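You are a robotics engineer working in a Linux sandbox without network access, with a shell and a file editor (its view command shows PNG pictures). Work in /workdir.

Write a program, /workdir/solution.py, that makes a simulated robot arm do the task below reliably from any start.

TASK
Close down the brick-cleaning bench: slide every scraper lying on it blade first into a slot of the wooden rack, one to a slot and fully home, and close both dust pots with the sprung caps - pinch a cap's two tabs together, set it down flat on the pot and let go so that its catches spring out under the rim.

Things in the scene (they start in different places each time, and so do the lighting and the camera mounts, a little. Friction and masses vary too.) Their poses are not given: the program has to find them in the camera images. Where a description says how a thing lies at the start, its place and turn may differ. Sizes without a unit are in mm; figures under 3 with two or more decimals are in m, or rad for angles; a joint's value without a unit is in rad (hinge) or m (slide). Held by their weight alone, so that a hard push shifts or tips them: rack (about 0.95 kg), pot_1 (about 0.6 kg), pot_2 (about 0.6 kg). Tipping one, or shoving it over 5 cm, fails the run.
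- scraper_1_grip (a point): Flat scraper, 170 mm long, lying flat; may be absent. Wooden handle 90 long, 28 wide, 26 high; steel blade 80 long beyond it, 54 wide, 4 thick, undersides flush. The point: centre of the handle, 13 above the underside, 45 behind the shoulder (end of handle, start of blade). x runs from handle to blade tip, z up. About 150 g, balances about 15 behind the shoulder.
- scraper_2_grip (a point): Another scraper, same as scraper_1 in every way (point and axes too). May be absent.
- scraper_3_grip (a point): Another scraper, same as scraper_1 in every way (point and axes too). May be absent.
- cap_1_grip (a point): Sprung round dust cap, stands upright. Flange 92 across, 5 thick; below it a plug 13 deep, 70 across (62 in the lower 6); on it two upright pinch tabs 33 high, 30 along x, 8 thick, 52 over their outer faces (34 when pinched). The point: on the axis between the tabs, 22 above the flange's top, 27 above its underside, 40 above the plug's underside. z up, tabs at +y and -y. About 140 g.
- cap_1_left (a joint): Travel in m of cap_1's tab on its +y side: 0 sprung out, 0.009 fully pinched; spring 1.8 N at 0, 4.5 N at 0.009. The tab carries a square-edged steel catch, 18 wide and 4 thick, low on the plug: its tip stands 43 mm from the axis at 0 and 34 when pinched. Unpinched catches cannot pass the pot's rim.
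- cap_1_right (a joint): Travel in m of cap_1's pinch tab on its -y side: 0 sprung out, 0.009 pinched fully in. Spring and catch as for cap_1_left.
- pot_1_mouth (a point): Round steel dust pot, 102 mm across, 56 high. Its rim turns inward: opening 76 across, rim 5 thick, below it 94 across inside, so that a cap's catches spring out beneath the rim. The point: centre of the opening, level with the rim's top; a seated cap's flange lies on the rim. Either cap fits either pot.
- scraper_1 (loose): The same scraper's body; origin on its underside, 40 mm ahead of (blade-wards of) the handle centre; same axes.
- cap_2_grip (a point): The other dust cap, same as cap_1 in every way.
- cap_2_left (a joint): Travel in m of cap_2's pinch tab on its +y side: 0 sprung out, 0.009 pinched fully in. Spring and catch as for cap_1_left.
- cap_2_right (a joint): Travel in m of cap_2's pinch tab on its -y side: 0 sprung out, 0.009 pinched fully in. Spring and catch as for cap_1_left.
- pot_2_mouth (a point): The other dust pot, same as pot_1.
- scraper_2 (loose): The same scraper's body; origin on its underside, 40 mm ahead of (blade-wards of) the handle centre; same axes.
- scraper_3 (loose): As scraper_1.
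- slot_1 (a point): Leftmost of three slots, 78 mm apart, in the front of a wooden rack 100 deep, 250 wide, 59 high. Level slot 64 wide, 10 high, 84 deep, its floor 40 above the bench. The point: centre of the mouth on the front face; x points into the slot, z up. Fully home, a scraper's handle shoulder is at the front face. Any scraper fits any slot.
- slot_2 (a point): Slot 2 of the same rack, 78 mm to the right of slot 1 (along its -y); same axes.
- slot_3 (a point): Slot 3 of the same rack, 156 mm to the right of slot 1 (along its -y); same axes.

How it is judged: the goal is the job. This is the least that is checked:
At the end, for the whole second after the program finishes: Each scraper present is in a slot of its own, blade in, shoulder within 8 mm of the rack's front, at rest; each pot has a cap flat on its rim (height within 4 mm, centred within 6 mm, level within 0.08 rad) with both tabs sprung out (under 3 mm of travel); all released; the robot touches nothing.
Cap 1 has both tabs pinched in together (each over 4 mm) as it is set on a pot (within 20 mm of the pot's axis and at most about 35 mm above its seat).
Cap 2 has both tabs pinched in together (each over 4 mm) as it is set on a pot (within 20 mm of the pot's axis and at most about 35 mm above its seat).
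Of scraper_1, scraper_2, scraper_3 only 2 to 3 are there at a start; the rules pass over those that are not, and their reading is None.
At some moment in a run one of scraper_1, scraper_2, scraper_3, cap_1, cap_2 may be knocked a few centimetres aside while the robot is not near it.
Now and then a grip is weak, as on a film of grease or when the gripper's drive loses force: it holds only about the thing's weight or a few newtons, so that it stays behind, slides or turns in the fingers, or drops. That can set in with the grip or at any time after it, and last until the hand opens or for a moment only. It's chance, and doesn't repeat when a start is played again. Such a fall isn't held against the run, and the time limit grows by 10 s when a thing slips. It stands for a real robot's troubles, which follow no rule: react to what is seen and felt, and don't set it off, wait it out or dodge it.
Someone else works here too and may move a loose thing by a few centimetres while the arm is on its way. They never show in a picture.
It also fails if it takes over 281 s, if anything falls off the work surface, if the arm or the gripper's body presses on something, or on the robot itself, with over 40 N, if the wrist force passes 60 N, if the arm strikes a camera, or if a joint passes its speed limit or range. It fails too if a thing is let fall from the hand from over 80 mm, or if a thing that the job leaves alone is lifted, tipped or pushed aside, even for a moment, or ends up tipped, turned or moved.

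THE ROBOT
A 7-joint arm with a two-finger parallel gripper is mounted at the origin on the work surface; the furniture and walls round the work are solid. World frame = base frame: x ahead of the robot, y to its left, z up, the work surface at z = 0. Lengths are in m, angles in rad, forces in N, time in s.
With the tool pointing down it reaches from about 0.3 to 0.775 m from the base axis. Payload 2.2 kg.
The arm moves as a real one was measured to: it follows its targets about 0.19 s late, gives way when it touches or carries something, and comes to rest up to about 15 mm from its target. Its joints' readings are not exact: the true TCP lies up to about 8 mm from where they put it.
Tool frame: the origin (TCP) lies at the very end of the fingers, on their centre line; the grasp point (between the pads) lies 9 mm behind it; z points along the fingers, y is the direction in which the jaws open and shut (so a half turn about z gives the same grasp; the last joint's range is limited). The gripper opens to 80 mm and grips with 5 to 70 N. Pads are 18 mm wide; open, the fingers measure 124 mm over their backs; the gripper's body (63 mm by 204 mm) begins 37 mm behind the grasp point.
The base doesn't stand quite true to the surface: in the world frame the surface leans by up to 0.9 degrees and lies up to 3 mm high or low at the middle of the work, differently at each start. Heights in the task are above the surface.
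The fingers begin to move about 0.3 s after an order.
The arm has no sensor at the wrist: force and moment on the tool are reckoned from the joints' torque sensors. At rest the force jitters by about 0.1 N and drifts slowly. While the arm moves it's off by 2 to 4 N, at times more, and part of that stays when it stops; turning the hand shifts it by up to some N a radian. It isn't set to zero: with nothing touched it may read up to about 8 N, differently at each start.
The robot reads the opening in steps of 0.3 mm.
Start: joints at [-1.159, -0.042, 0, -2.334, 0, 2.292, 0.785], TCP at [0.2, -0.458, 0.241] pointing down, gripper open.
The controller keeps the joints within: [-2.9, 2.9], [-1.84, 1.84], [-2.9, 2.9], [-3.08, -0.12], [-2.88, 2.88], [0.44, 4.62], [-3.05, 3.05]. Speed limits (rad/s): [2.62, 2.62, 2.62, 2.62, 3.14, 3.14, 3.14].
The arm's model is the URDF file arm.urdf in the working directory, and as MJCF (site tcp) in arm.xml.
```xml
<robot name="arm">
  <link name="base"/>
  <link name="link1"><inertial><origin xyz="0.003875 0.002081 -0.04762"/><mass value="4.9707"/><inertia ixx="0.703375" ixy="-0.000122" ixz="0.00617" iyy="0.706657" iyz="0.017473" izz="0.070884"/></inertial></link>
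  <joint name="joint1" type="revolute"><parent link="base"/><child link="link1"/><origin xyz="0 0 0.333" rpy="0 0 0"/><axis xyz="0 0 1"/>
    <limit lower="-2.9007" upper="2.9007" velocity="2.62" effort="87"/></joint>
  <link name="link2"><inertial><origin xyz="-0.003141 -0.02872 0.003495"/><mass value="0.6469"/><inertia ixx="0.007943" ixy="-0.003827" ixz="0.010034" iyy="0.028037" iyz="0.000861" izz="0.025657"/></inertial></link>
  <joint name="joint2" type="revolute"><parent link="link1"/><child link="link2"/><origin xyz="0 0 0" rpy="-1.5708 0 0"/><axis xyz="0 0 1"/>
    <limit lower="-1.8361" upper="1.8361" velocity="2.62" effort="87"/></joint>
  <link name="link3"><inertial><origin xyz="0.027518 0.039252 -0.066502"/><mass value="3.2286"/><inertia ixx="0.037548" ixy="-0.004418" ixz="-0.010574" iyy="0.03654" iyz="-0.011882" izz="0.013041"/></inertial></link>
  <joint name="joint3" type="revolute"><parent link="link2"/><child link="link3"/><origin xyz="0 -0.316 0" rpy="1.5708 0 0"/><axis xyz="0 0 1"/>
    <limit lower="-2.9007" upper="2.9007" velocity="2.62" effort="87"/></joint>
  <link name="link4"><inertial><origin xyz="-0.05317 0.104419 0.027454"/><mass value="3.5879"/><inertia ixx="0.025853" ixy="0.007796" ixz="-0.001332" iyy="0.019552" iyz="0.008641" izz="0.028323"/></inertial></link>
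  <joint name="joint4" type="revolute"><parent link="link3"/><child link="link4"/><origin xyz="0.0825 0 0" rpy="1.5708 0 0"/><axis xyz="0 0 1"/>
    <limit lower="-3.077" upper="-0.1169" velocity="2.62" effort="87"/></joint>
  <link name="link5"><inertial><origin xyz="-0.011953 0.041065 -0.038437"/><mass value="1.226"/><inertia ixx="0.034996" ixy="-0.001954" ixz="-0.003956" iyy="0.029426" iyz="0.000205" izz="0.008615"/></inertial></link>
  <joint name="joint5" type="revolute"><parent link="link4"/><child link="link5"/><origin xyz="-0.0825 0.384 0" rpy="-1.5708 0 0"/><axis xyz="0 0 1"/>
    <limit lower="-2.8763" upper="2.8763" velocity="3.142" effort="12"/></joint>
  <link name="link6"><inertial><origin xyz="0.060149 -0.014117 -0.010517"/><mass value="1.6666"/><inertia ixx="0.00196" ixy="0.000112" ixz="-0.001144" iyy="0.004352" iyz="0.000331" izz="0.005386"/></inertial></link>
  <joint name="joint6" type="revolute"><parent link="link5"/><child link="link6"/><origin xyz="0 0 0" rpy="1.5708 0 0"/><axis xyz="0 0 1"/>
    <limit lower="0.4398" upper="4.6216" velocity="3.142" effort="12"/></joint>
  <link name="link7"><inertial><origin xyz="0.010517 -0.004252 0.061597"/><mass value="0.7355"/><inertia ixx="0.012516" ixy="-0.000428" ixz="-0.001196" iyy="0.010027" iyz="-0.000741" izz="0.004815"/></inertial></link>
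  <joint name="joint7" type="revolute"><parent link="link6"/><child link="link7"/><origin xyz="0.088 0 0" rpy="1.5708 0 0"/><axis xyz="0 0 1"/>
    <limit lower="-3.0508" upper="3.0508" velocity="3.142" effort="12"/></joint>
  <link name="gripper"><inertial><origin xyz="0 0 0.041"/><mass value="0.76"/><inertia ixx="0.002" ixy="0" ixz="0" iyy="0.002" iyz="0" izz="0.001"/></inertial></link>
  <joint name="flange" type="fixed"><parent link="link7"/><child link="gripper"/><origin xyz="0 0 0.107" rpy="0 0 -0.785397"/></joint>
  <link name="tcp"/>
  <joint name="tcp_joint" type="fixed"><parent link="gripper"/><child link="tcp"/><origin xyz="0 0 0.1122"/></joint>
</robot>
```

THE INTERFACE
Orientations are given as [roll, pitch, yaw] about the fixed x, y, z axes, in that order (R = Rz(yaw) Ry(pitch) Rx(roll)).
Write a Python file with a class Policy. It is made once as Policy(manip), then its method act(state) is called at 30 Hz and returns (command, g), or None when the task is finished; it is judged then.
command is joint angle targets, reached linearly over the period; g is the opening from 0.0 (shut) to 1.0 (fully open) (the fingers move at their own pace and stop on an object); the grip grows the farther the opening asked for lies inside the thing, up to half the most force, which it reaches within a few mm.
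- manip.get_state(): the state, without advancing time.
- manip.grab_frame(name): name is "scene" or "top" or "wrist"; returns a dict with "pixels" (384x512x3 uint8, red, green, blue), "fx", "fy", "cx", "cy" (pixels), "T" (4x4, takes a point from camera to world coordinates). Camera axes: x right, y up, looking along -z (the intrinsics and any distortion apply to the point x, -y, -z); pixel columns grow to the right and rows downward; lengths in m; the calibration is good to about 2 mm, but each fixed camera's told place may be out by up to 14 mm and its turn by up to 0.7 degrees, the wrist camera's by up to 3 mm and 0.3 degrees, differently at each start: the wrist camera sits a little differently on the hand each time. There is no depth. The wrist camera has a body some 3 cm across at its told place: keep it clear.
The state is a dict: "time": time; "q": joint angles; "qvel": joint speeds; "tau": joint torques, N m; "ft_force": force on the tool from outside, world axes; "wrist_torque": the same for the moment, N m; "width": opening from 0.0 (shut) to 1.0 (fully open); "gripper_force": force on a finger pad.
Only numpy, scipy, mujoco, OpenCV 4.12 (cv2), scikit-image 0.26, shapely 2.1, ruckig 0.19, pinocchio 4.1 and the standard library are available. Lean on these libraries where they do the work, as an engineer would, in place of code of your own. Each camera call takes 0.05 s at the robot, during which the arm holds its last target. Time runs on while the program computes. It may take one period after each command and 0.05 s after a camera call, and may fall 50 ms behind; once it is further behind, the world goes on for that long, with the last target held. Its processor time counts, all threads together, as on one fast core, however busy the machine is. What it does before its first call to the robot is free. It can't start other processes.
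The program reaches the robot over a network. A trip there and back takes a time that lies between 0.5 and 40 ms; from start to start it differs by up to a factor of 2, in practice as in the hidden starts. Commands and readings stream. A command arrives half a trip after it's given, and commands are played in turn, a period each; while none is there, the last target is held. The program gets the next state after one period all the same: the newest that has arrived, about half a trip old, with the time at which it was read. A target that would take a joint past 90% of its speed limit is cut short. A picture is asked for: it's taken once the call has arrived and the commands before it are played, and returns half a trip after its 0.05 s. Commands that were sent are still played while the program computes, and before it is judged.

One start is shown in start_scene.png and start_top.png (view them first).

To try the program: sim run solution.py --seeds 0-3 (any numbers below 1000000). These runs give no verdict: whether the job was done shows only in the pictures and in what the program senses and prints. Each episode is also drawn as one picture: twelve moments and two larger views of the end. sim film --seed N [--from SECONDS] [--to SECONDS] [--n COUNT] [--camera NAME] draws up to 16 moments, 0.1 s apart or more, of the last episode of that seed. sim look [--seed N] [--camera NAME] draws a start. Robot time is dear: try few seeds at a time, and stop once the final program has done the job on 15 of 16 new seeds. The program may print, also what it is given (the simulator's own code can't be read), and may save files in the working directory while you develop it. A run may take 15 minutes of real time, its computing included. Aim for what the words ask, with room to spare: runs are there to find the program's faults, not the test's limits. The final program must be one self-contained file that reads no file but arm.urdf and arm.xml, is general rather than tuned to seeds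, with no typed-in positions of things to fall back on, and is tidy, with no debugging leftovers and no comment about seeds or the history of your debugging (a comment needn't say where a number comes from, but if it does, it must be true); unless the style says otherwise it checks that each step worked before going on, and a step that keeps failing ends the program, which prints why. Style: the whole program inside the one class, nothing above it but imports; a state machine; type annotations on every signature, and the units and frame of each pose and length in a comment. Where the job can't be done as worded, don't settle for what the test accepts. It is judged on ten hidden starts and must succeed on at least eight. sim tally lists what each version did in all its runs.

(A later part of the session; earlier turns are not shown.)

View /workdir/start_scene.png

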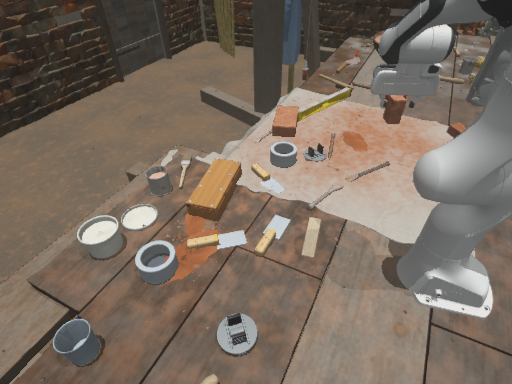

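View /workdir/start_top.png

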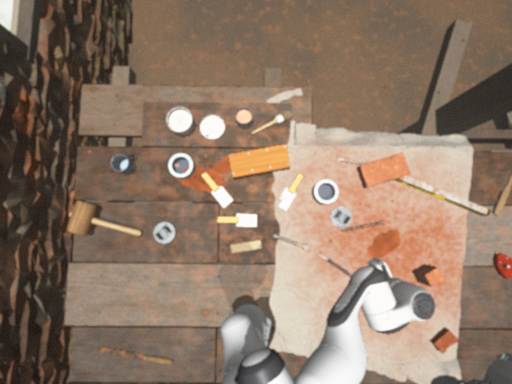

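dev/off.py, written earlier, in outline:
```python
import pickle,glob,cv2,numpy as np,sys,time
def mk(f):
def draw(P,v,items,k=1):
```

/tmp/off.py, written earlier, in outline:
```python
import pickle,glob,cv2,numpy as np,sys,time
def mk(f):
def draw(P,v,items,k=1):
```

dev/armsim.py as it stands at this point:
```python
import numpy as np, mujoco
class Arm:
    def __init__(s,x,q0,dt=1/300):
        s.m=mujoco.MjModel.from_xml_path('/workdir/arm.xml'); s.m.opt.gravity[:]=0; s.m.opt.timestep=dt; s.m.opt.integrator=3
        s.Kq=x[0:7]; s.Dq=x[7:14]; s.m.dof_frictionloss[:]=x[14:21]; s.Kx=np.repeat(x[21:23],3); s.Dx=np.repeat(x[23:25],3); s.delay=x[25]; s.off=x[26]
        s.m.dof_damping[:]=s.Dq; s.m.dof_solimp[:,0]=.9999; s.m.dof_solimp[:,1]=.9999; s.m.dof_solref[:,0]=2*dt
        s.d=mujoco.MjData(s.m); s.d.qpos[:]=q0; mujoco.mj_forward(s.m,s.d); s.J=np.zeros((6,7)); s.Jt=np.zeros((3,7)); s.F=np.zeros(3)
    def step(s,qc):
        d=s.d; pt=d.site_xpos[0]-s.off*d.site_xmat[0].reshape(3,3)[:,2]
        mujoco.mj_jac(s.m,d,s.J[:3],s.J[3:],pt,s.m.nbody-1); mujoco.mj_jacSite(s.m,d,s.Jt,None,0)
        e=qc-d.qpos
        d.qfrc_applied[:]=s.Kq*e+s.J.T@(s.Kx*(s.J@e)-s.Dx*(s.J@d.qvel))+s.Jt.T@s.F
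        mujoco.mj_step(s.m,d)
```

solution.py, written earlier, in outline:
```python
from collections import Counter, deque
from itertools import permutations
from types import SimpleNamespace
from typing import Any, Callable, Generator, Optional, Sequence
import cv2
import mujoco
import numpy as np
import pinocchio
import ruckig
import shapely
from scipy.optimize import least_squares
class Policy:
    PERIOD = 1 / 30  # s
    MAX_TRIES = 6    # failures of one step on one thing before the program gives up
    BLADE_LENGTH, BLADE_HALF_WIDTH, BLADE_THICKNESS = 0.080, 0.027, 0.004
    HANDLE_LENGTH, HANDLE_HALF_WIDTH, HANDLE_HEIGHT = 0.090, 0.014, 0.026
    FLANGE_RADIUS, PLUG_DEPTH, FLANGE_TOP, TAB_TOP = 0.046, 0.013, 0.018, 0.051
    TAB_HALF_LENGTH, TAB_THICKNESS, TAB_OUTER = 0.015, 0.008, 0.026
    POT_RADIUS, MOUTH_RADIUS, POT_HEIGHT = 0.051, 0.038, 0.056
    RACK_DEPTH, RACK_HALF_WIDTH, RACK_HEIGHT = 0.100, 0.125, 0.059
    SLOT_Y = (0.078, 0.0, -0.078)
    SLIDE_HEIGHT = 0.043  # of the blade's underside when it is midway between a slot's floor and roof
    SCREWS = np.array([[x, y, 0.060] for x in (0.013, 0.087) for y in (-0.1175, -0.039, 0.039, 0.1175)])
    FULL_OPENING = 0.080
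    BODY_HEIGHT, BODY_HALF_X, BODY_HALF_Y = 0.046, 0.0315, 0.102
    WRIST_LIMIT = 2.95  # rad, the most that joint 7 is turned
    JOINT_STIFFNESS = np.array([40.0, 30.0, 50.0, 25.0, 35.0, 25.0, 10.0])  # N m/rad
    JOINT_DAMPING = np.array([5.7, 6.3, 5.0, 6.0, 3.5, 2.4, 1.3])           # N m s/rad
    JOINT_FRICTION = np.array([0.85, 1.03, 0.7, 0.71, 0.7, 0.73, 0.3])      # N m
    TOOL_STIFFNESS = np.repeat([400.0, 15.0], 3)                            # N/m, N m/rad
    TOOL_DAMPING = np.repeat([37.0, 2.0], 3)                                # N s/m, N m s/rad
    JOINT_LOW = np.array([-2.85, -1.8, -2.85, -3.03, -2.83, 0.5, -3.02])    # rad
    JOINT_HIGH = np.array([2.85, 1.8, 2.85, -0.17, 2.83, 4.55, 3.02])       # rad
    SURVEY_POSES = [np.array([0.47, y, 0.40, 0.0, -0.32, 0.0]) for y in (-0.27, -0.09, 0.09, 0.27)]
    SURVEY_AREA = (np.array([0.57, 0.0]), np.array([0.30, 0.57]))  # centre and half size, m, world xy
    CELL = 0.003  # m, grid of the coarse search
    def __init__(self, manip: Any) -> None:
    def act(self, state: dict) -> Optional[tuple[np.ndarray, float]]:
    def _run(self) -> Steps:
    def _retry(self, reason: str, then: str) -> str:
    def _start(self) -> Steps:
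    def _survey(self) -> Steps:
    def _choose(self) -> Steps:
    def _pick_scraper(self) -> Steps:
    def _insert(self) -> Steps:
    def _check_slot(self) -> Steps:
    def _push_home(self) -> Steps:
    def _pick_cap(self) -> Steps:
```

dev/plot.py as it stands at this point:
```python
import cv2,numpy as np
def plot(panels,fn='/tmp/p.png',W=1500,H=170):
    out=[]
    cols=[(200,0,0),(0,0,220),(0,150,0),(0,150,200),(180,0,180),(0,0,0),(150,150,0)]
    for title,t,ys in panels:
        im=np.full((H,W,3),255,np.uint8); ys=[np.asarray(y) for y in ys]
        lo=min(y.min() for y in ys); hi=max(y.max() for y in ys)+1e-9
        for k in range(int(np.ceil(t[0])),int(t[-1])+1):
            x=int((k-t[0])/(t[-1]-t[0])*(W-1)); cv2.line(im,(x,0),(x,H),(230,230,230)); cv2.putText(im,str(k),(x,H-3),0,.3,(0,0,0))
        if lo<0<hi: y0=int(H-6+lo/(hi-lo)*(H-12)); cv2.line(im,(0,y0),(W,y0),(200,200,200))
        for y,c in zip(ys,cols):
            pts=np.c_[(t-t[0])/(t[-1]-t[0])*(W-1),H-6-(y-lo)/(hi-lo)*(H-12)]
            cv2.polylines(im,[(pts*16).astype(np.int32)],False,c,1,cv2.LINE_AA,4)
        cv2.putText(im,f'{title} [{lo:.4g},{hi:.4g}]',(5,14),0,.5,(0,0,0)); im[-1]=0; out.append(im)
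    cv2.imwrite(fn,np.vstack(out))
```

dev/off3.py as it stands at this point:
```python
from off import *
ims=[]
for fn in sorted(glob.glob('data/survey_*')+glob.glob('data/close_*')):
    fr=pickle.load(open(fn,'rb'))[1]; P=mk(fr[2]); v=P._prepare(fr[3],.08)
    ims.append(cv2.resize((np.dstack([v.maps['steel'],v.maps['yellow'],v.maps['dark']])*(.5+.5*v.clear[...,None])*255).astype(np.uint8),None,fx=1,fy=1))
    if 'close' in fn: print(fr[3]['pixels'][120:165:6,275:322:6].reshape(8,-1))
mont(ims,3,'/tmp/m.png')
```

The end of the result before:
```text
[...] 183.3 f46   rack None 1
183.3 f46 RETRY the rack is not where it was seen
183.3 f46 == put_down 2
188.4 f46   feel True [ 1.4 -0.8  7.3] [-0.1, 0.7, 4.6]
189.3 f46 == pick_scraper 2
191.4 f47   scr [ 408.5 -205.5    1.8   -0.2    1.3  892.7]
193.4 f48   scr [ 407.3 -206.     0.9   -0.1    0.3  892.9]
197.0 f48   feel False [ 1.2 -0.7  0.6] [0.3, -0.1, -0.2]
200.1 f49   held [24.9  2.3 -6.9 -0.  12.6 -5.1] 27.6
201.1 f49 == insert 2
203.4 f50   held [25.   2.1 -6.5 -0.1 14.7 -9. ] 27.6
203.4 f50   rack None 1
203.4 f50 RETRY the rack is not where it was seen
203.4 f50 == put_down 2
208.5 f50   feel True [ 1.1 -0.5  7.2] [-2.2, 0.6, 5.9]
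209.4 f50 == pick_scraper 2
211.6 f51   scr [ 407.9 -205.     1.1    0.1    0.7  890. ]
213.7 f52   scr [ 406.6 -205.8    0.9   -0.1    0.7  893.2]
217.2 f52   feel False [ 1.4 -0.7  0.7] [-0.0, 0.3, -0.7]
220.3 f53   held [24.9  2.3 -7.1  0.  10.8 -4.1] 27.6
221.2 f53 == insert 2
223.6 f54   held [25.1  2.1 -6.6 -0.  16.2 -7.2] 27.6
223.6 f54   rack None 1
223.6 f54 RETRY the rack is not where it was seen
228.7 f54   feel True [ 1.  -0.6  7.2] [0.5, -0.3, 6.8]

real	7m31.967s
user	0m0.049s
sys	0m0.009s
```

```bash
cd /workdir; cat > dev/show.py <<'EOF'
from off import *
from plot import plot
def load(r): 
    log,fr,ev=pickle.load(open(glob.glob(f'data/run_*{r}*.pkl')[0],'rb')); return log,fr,mk(fr[0])
def view(P,f): return P._prepare(f,f['st']['width']*.08)
def trace(log,a,b,fn='/tmp/p.png'):
    L=[l for l in log if a<l[0]['time']<b]; t=np.array([l[0]['time'] for l in L]); G=np.array([l[1] for l in L]); H=np.array([l[2] for l in L]); G3=np.r_[G[:1],G[:1],G[:1],G[:-3]]
    plot([('goal',t,(G[:,:3]-G[0,:3]).T*1e3),('err mm',t,np.clip((H-G3)[:,:3].T*1e3,-4,4)),('err mrad',t,np.clip((H-G3)[:,3:].T*1e3,-20,20)),('F',t,np.array([l[0]['ft_force'] for l in L]).T),('grip',t,[[l[0]['gripper_force'] for l in L],[l[0]['width']*80 for l in L]])],fn,H=190)
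if __name__=='__main__':
    ims=[]
    for a in sys.argv[1:]:
        r,ks=a.split(':'); log,fr,P=load(r)
        if 't' in ks: trace(log,*map(float,ks[1:].split('-'))); continue
        for k in ks.split(','):
            f=fr[int(k)]; v=view(P,f); it=[('rack',f['rack'])]
            if f['held'] is not None: it.append((P.blade_outline if f['kind']=='scraper' else P.flange_outline,P._compose(v.hand,f['held'])))
            ims.append(cv2.putText(draw(P,v,it),f"{k} {f['state']}",(5,20),0,.6,(0,255,0),2))
    if ims: mont(ims,3,'/tmp/m.png')
EOF
python dev/show.py 2674:8,9,10,14 2957:8,12,13,23,27,29,30,38 2957:t15-50
```

View /tmp/m.png

View /tmp/p.png

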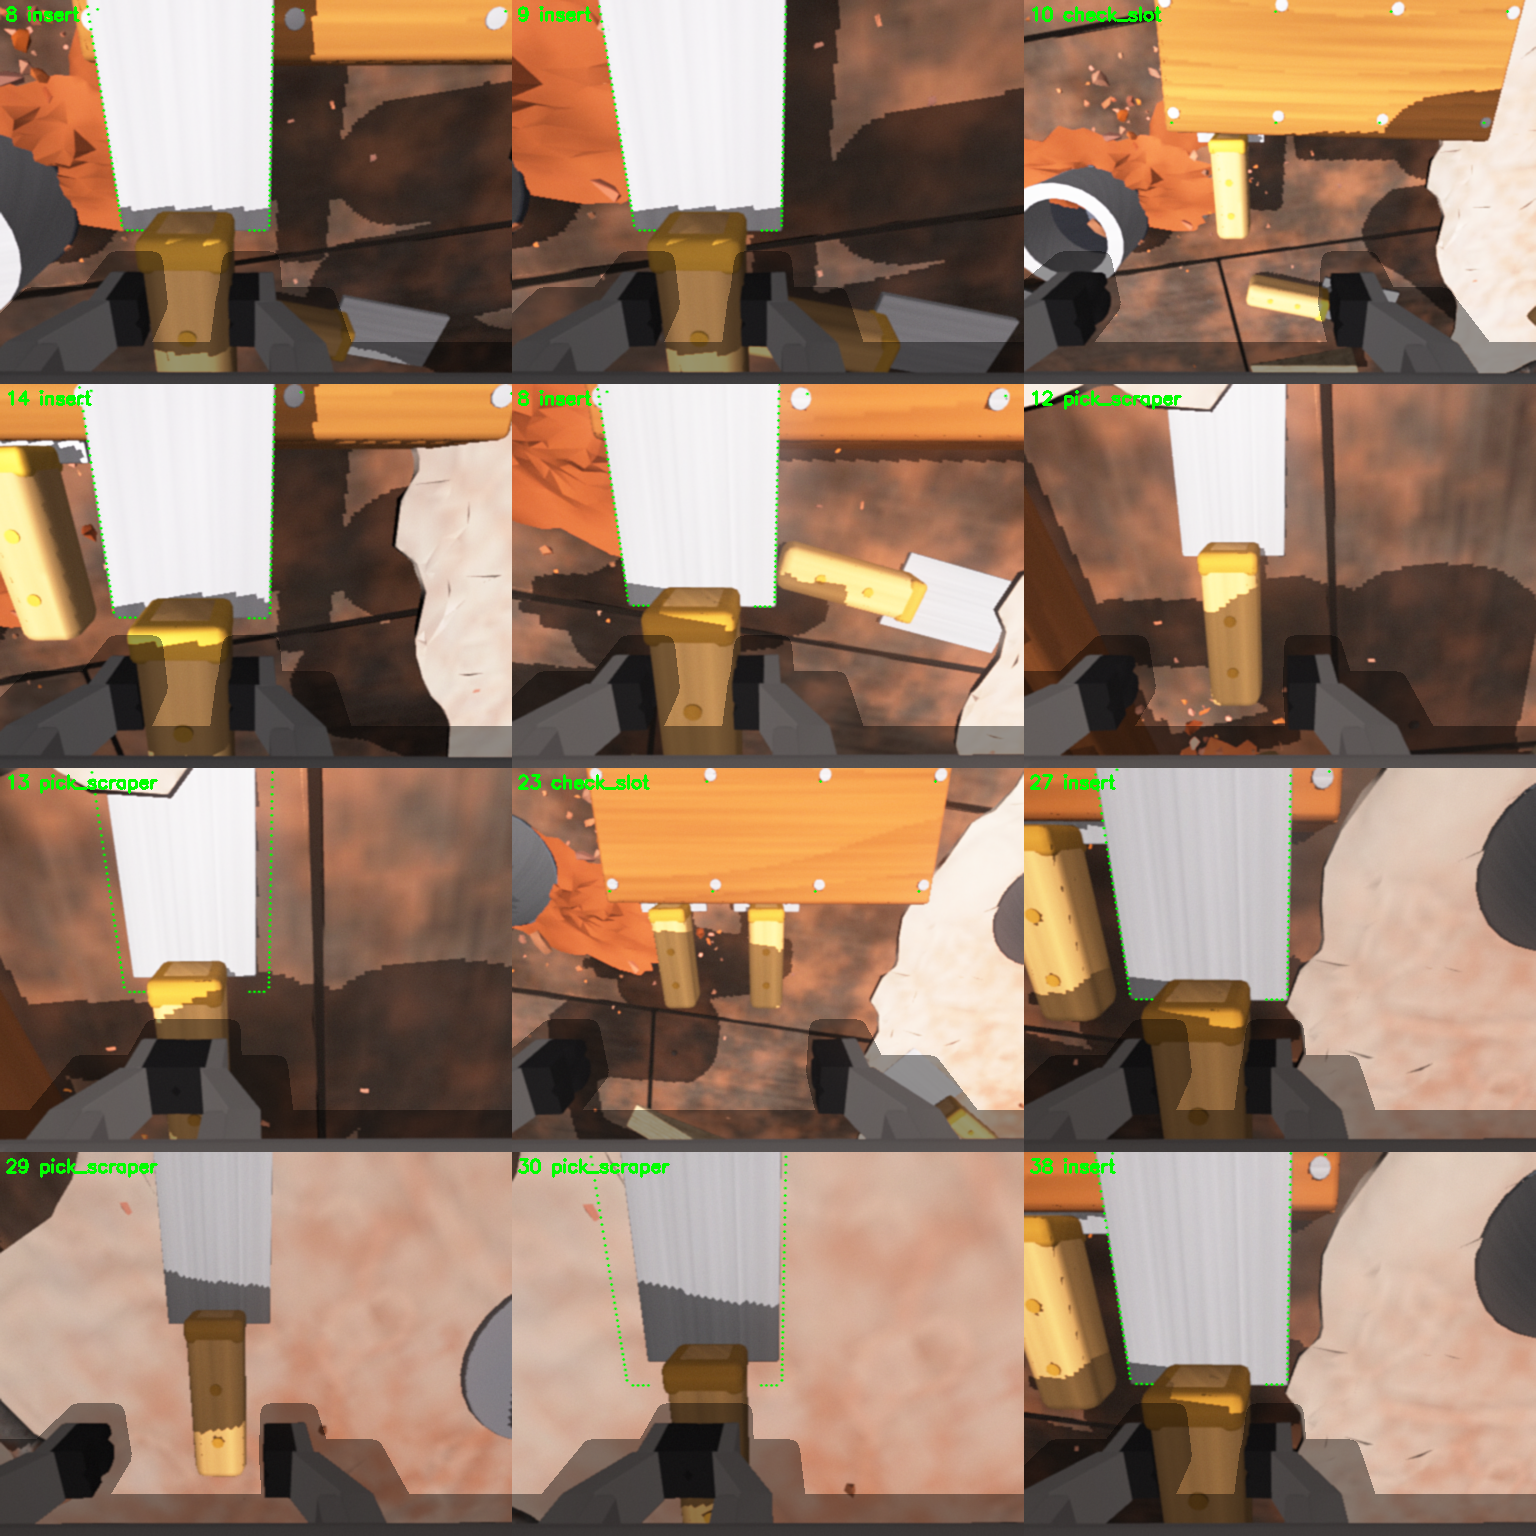

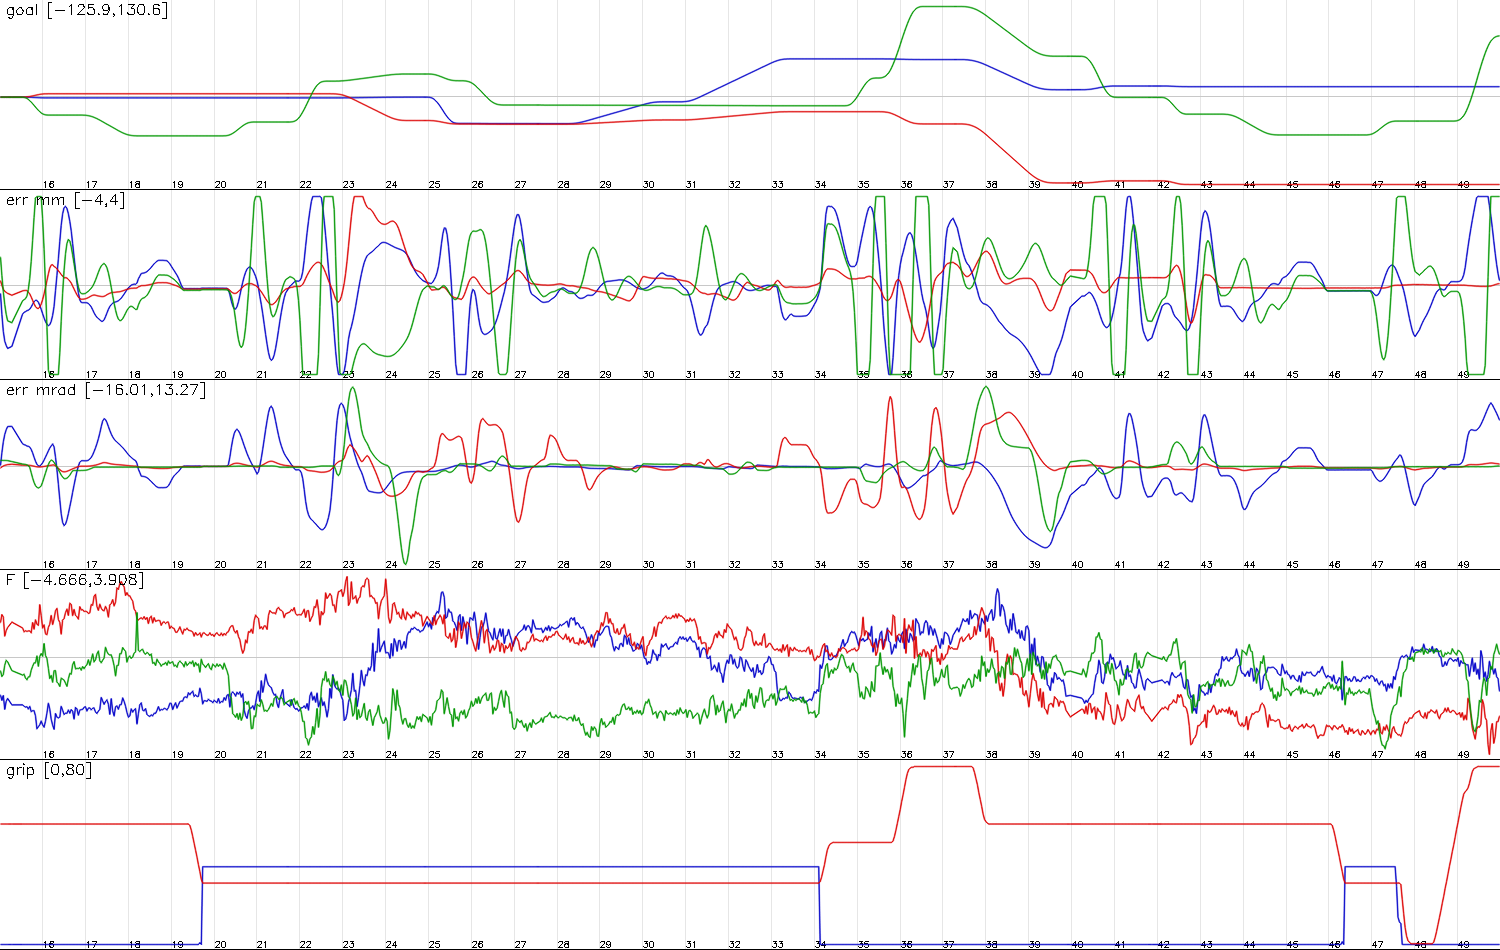

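```bash
cd /workdir; cat > dev/ctl2.py <<'EOF'
import numpy as np,sys,mujoco
sys.path[:0]=['dev','.']; from armsim import Arm; from plot import plot; from solution import Policy
np.set_printoptions(precision=2,suppress=True,linewidth=200)
X=np.array([40,30,50,25,35,25,10, 5.7,6.3,5,6,3.5,2.4,1.3, .85,1.03,.7,.71,.7,.73,.3, 400,15,37,2,.1,0])
class New(Policy):
    def _servo(s):
        ff,ks,ki,kp,km,lim,kb=s.par; tol=.001
        r=s.plan[-1]; v=(r-s.plan[-2])*30; a=(r-2*s.plan[-2]+s.plan[-3])*900; e=s.plan[0]-s.sensed['q']
        J=s._kinematics(r)[1]; mujoco.mj_crb(s.model,s.data); 
        if hasattr(mujoco,'mj_makeM'): mujoco.mj_makeM(s.model,s.data)
        Ma=np.zeros(7); mujoco.mj_mulM(s.model,s.data,Ma,a)
        K=np.diag(s.JOINT_STIFFNESS)+J.T*s.TOOL_STIFFNESS@J; D=np.diag(s.JOINT_DAMPING)+J.T*s.TOOL_DAMPING@J
        calm=1/(1+(np.abs(v).max()/.25)**2); stuck=np.abs(s.sensed['qvel'])<.004
        drive=np.clip(np.abs(v)/.004,0,1)
        s.slide+=drive*(ff*np.sign(v)-s.slide)
        s.slide=np.clip(s.slide+(1-drive)*np.where(stuck,ks*np.clip(e/tol,-1,1)*(np.abs(e)>.0002)/30,0),-lim,lim)
        s.trim+=calm/30*ki*K@np.clip(e,-.01,.01)
        fr=s.JOINT_FRICTION*np.clip(s.slide+kb*np.clip(e/tol,-1,1),-lim,lim)
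        return r+kp*calm*e+np.linalg.solve(K,D@v+km*Ma+fr+s.trim)
def run(cls,par,fs,delay,seed,show=False):
    rng=np.random.default_rng(seed); x=X.copy(); x[14:21]*=fs*rng.uniform(.85,1.15,7)
    P=cls(None); P.par=par; P.slide=np.zeros(7); a=Arm(x,np.array([0,0,0,-2.334,0,2.292,.785])); a.F[:]=[0,0,-2.5-rng.uniform(0,1.5)]
    rec={'on':0}; T=[]
    def prog():
        for y in (.08,-.08):
            for p,v in [((.45,.2,.13,0,0,1),.35),((.45,.2,.01,0,0,1),.25),((.45,.2,.1,0,0,1),.25),((.56,y,.11,0,0,.1),.25),((.51,y,.085,0,0,.1),.25),((.51,y,.05,0,0,.1),.08),((.5105,y,.0508,0,0,.1),.08)]:
                yield from P._move(np.array(p),v); t=k; yield from P._settle(); T.append((k-t)/30)
            rec['on']=1
            for xx,v in((.55,.018),(.6,.03)): yield from P._move(np.array([xx,y+(xx-.51)*.1,.0508,0,0,.1]),v); yield from P._wait(.5)
            rec['on']=0
    P.machine=prog(); cm=[a.d.qpos.copy()]; k=0; E=[]; Z=[]
    while 1:
        r=P.act(dict(q=a.d.qpos.copy(),qvel=a.d.qvel.copy(),ft_force=np.zeros(3),time=k/30))
        if r is None: break
        cm.append(r[0]); e=P._kinematics(P.plan[0])[1]@(P.plan[0]-a.d.qpos)*1e3; E.append(e)
        if rec['on']: Z.append(abs(e[2])+.1*abs(e[4]))
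        C=np.array(cm[-8:]); tt=(np.arange(len(cm))[-8:]-1)/30
        for i in range(10): a.step(np.array([np.interp(k/30+i/300-delay,tt,C[:,j]) for j in range(7)]))
        k+=1
    E=np.array(E)
    if show: t=np.arange(len(E))/30; plot([('p',t,np.clip(E[:,:3].T,-4,4)),('r',t,np.clip(E[:,3:].T,-15,15))],H=350)
    return np.mean(T),max(Z),np.mean(Z)
def ev(c):
    return c,np.array([run(Policy if c is None else New,c,fs,dl,i) for i,(fs,dl) in enumerate([(1,.1),(.8,.115),(1.25,.09)])]).T.ravel()
if __name__=='__main__':
    from multiprocessing import Pool
    for r in Pool(4).imap(ev,[None,(.9,3,3,.5,1,1.3,0),(.9,3,3,.5,0,1.3,0),(.9,3,2,.5,1,1.2,.3),(.9,6,2,.5,1,1.2,0),(.8,3,3,.5,1,1.1,.3),(.9,6,3,.8,1,1.1,.2),(1,6,1.5,.8,1,1.1,0),(.9,4,1.5,.8,1,1.3,.2),(.7,2,3,.5,1,1.,.5),(.9,8,1,.8,1,1.4,.1),(.9,5,2,1.1,1,1.2,.1)]): print(*r)
EOF
python dev/ctl2.py
```

```text
None [0.61 0.89 0.6  1.19 0.81 3.54 0.3  0.29 0.52]
(0.9, 3, 3, 0.5, 1, 1.3, 0) [1.01 1.3  1.19 0.53 1.55 2.5  0.15 0.23 0.33]
(0.9, 3, 3, 0.5, 0, 1.3, 0) [1.36 1.42 1.27 1.45 2.26 1.78 0.46 0.47 0.41]
(0.9, 3, 2, 0.5, 1, 1.2, 0.3) [0.92 1.14 0.53 2.02 2.49 2.11 0.89 1.01 0.92]
(0.9, 6, 2, 0.5, 1, 1.2, 0) [1.23 1.41 0.88 1.85 2.33 1.32 0.38 0.37 0.42]
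(0.8, 3, 3, 0.5, 1, 1.1, 0.3) [0.81 1.06 0.62 2.15 2.48 1.89 0.89 1.01 0.79]
(0.9, 6, 3, 0.8, 1, 1.1, 0.2) [1.25 1.41 0.62 2.04 2.25 1.71 0.94 0.98 0.74]
(1, 6, 1.5, 0.8, 1, 1.1, 0) [1.14 1.39 0.22 2.16 1.49 0.87 0.35 0.35 0.21]
(0.9, 4, 1.5, 0.8, 1, 1.3, 0.2) [0.94 0.93 0.8  1.86 2.36 1.58 0.8  0.89 0.69]
(0.7, 2, 3, 0.5, 1, 1.0, 0.5) [0.64 0.77 0.66 2.64 2.96 2.37 1.03 1.04 0.86]
(0.9, 8, 1, 0.8, 1, 1.4, 0.1) [1.37 1.4  1.3  1.76 2.43 1.62 0.58 0.62 0.48]
(0.9, 5, 2, 1.1, 1, 1.2, 0.1) [0.81 1.28 1.   1.5  2.07 1.43 0.69 0.82 0.49]
```

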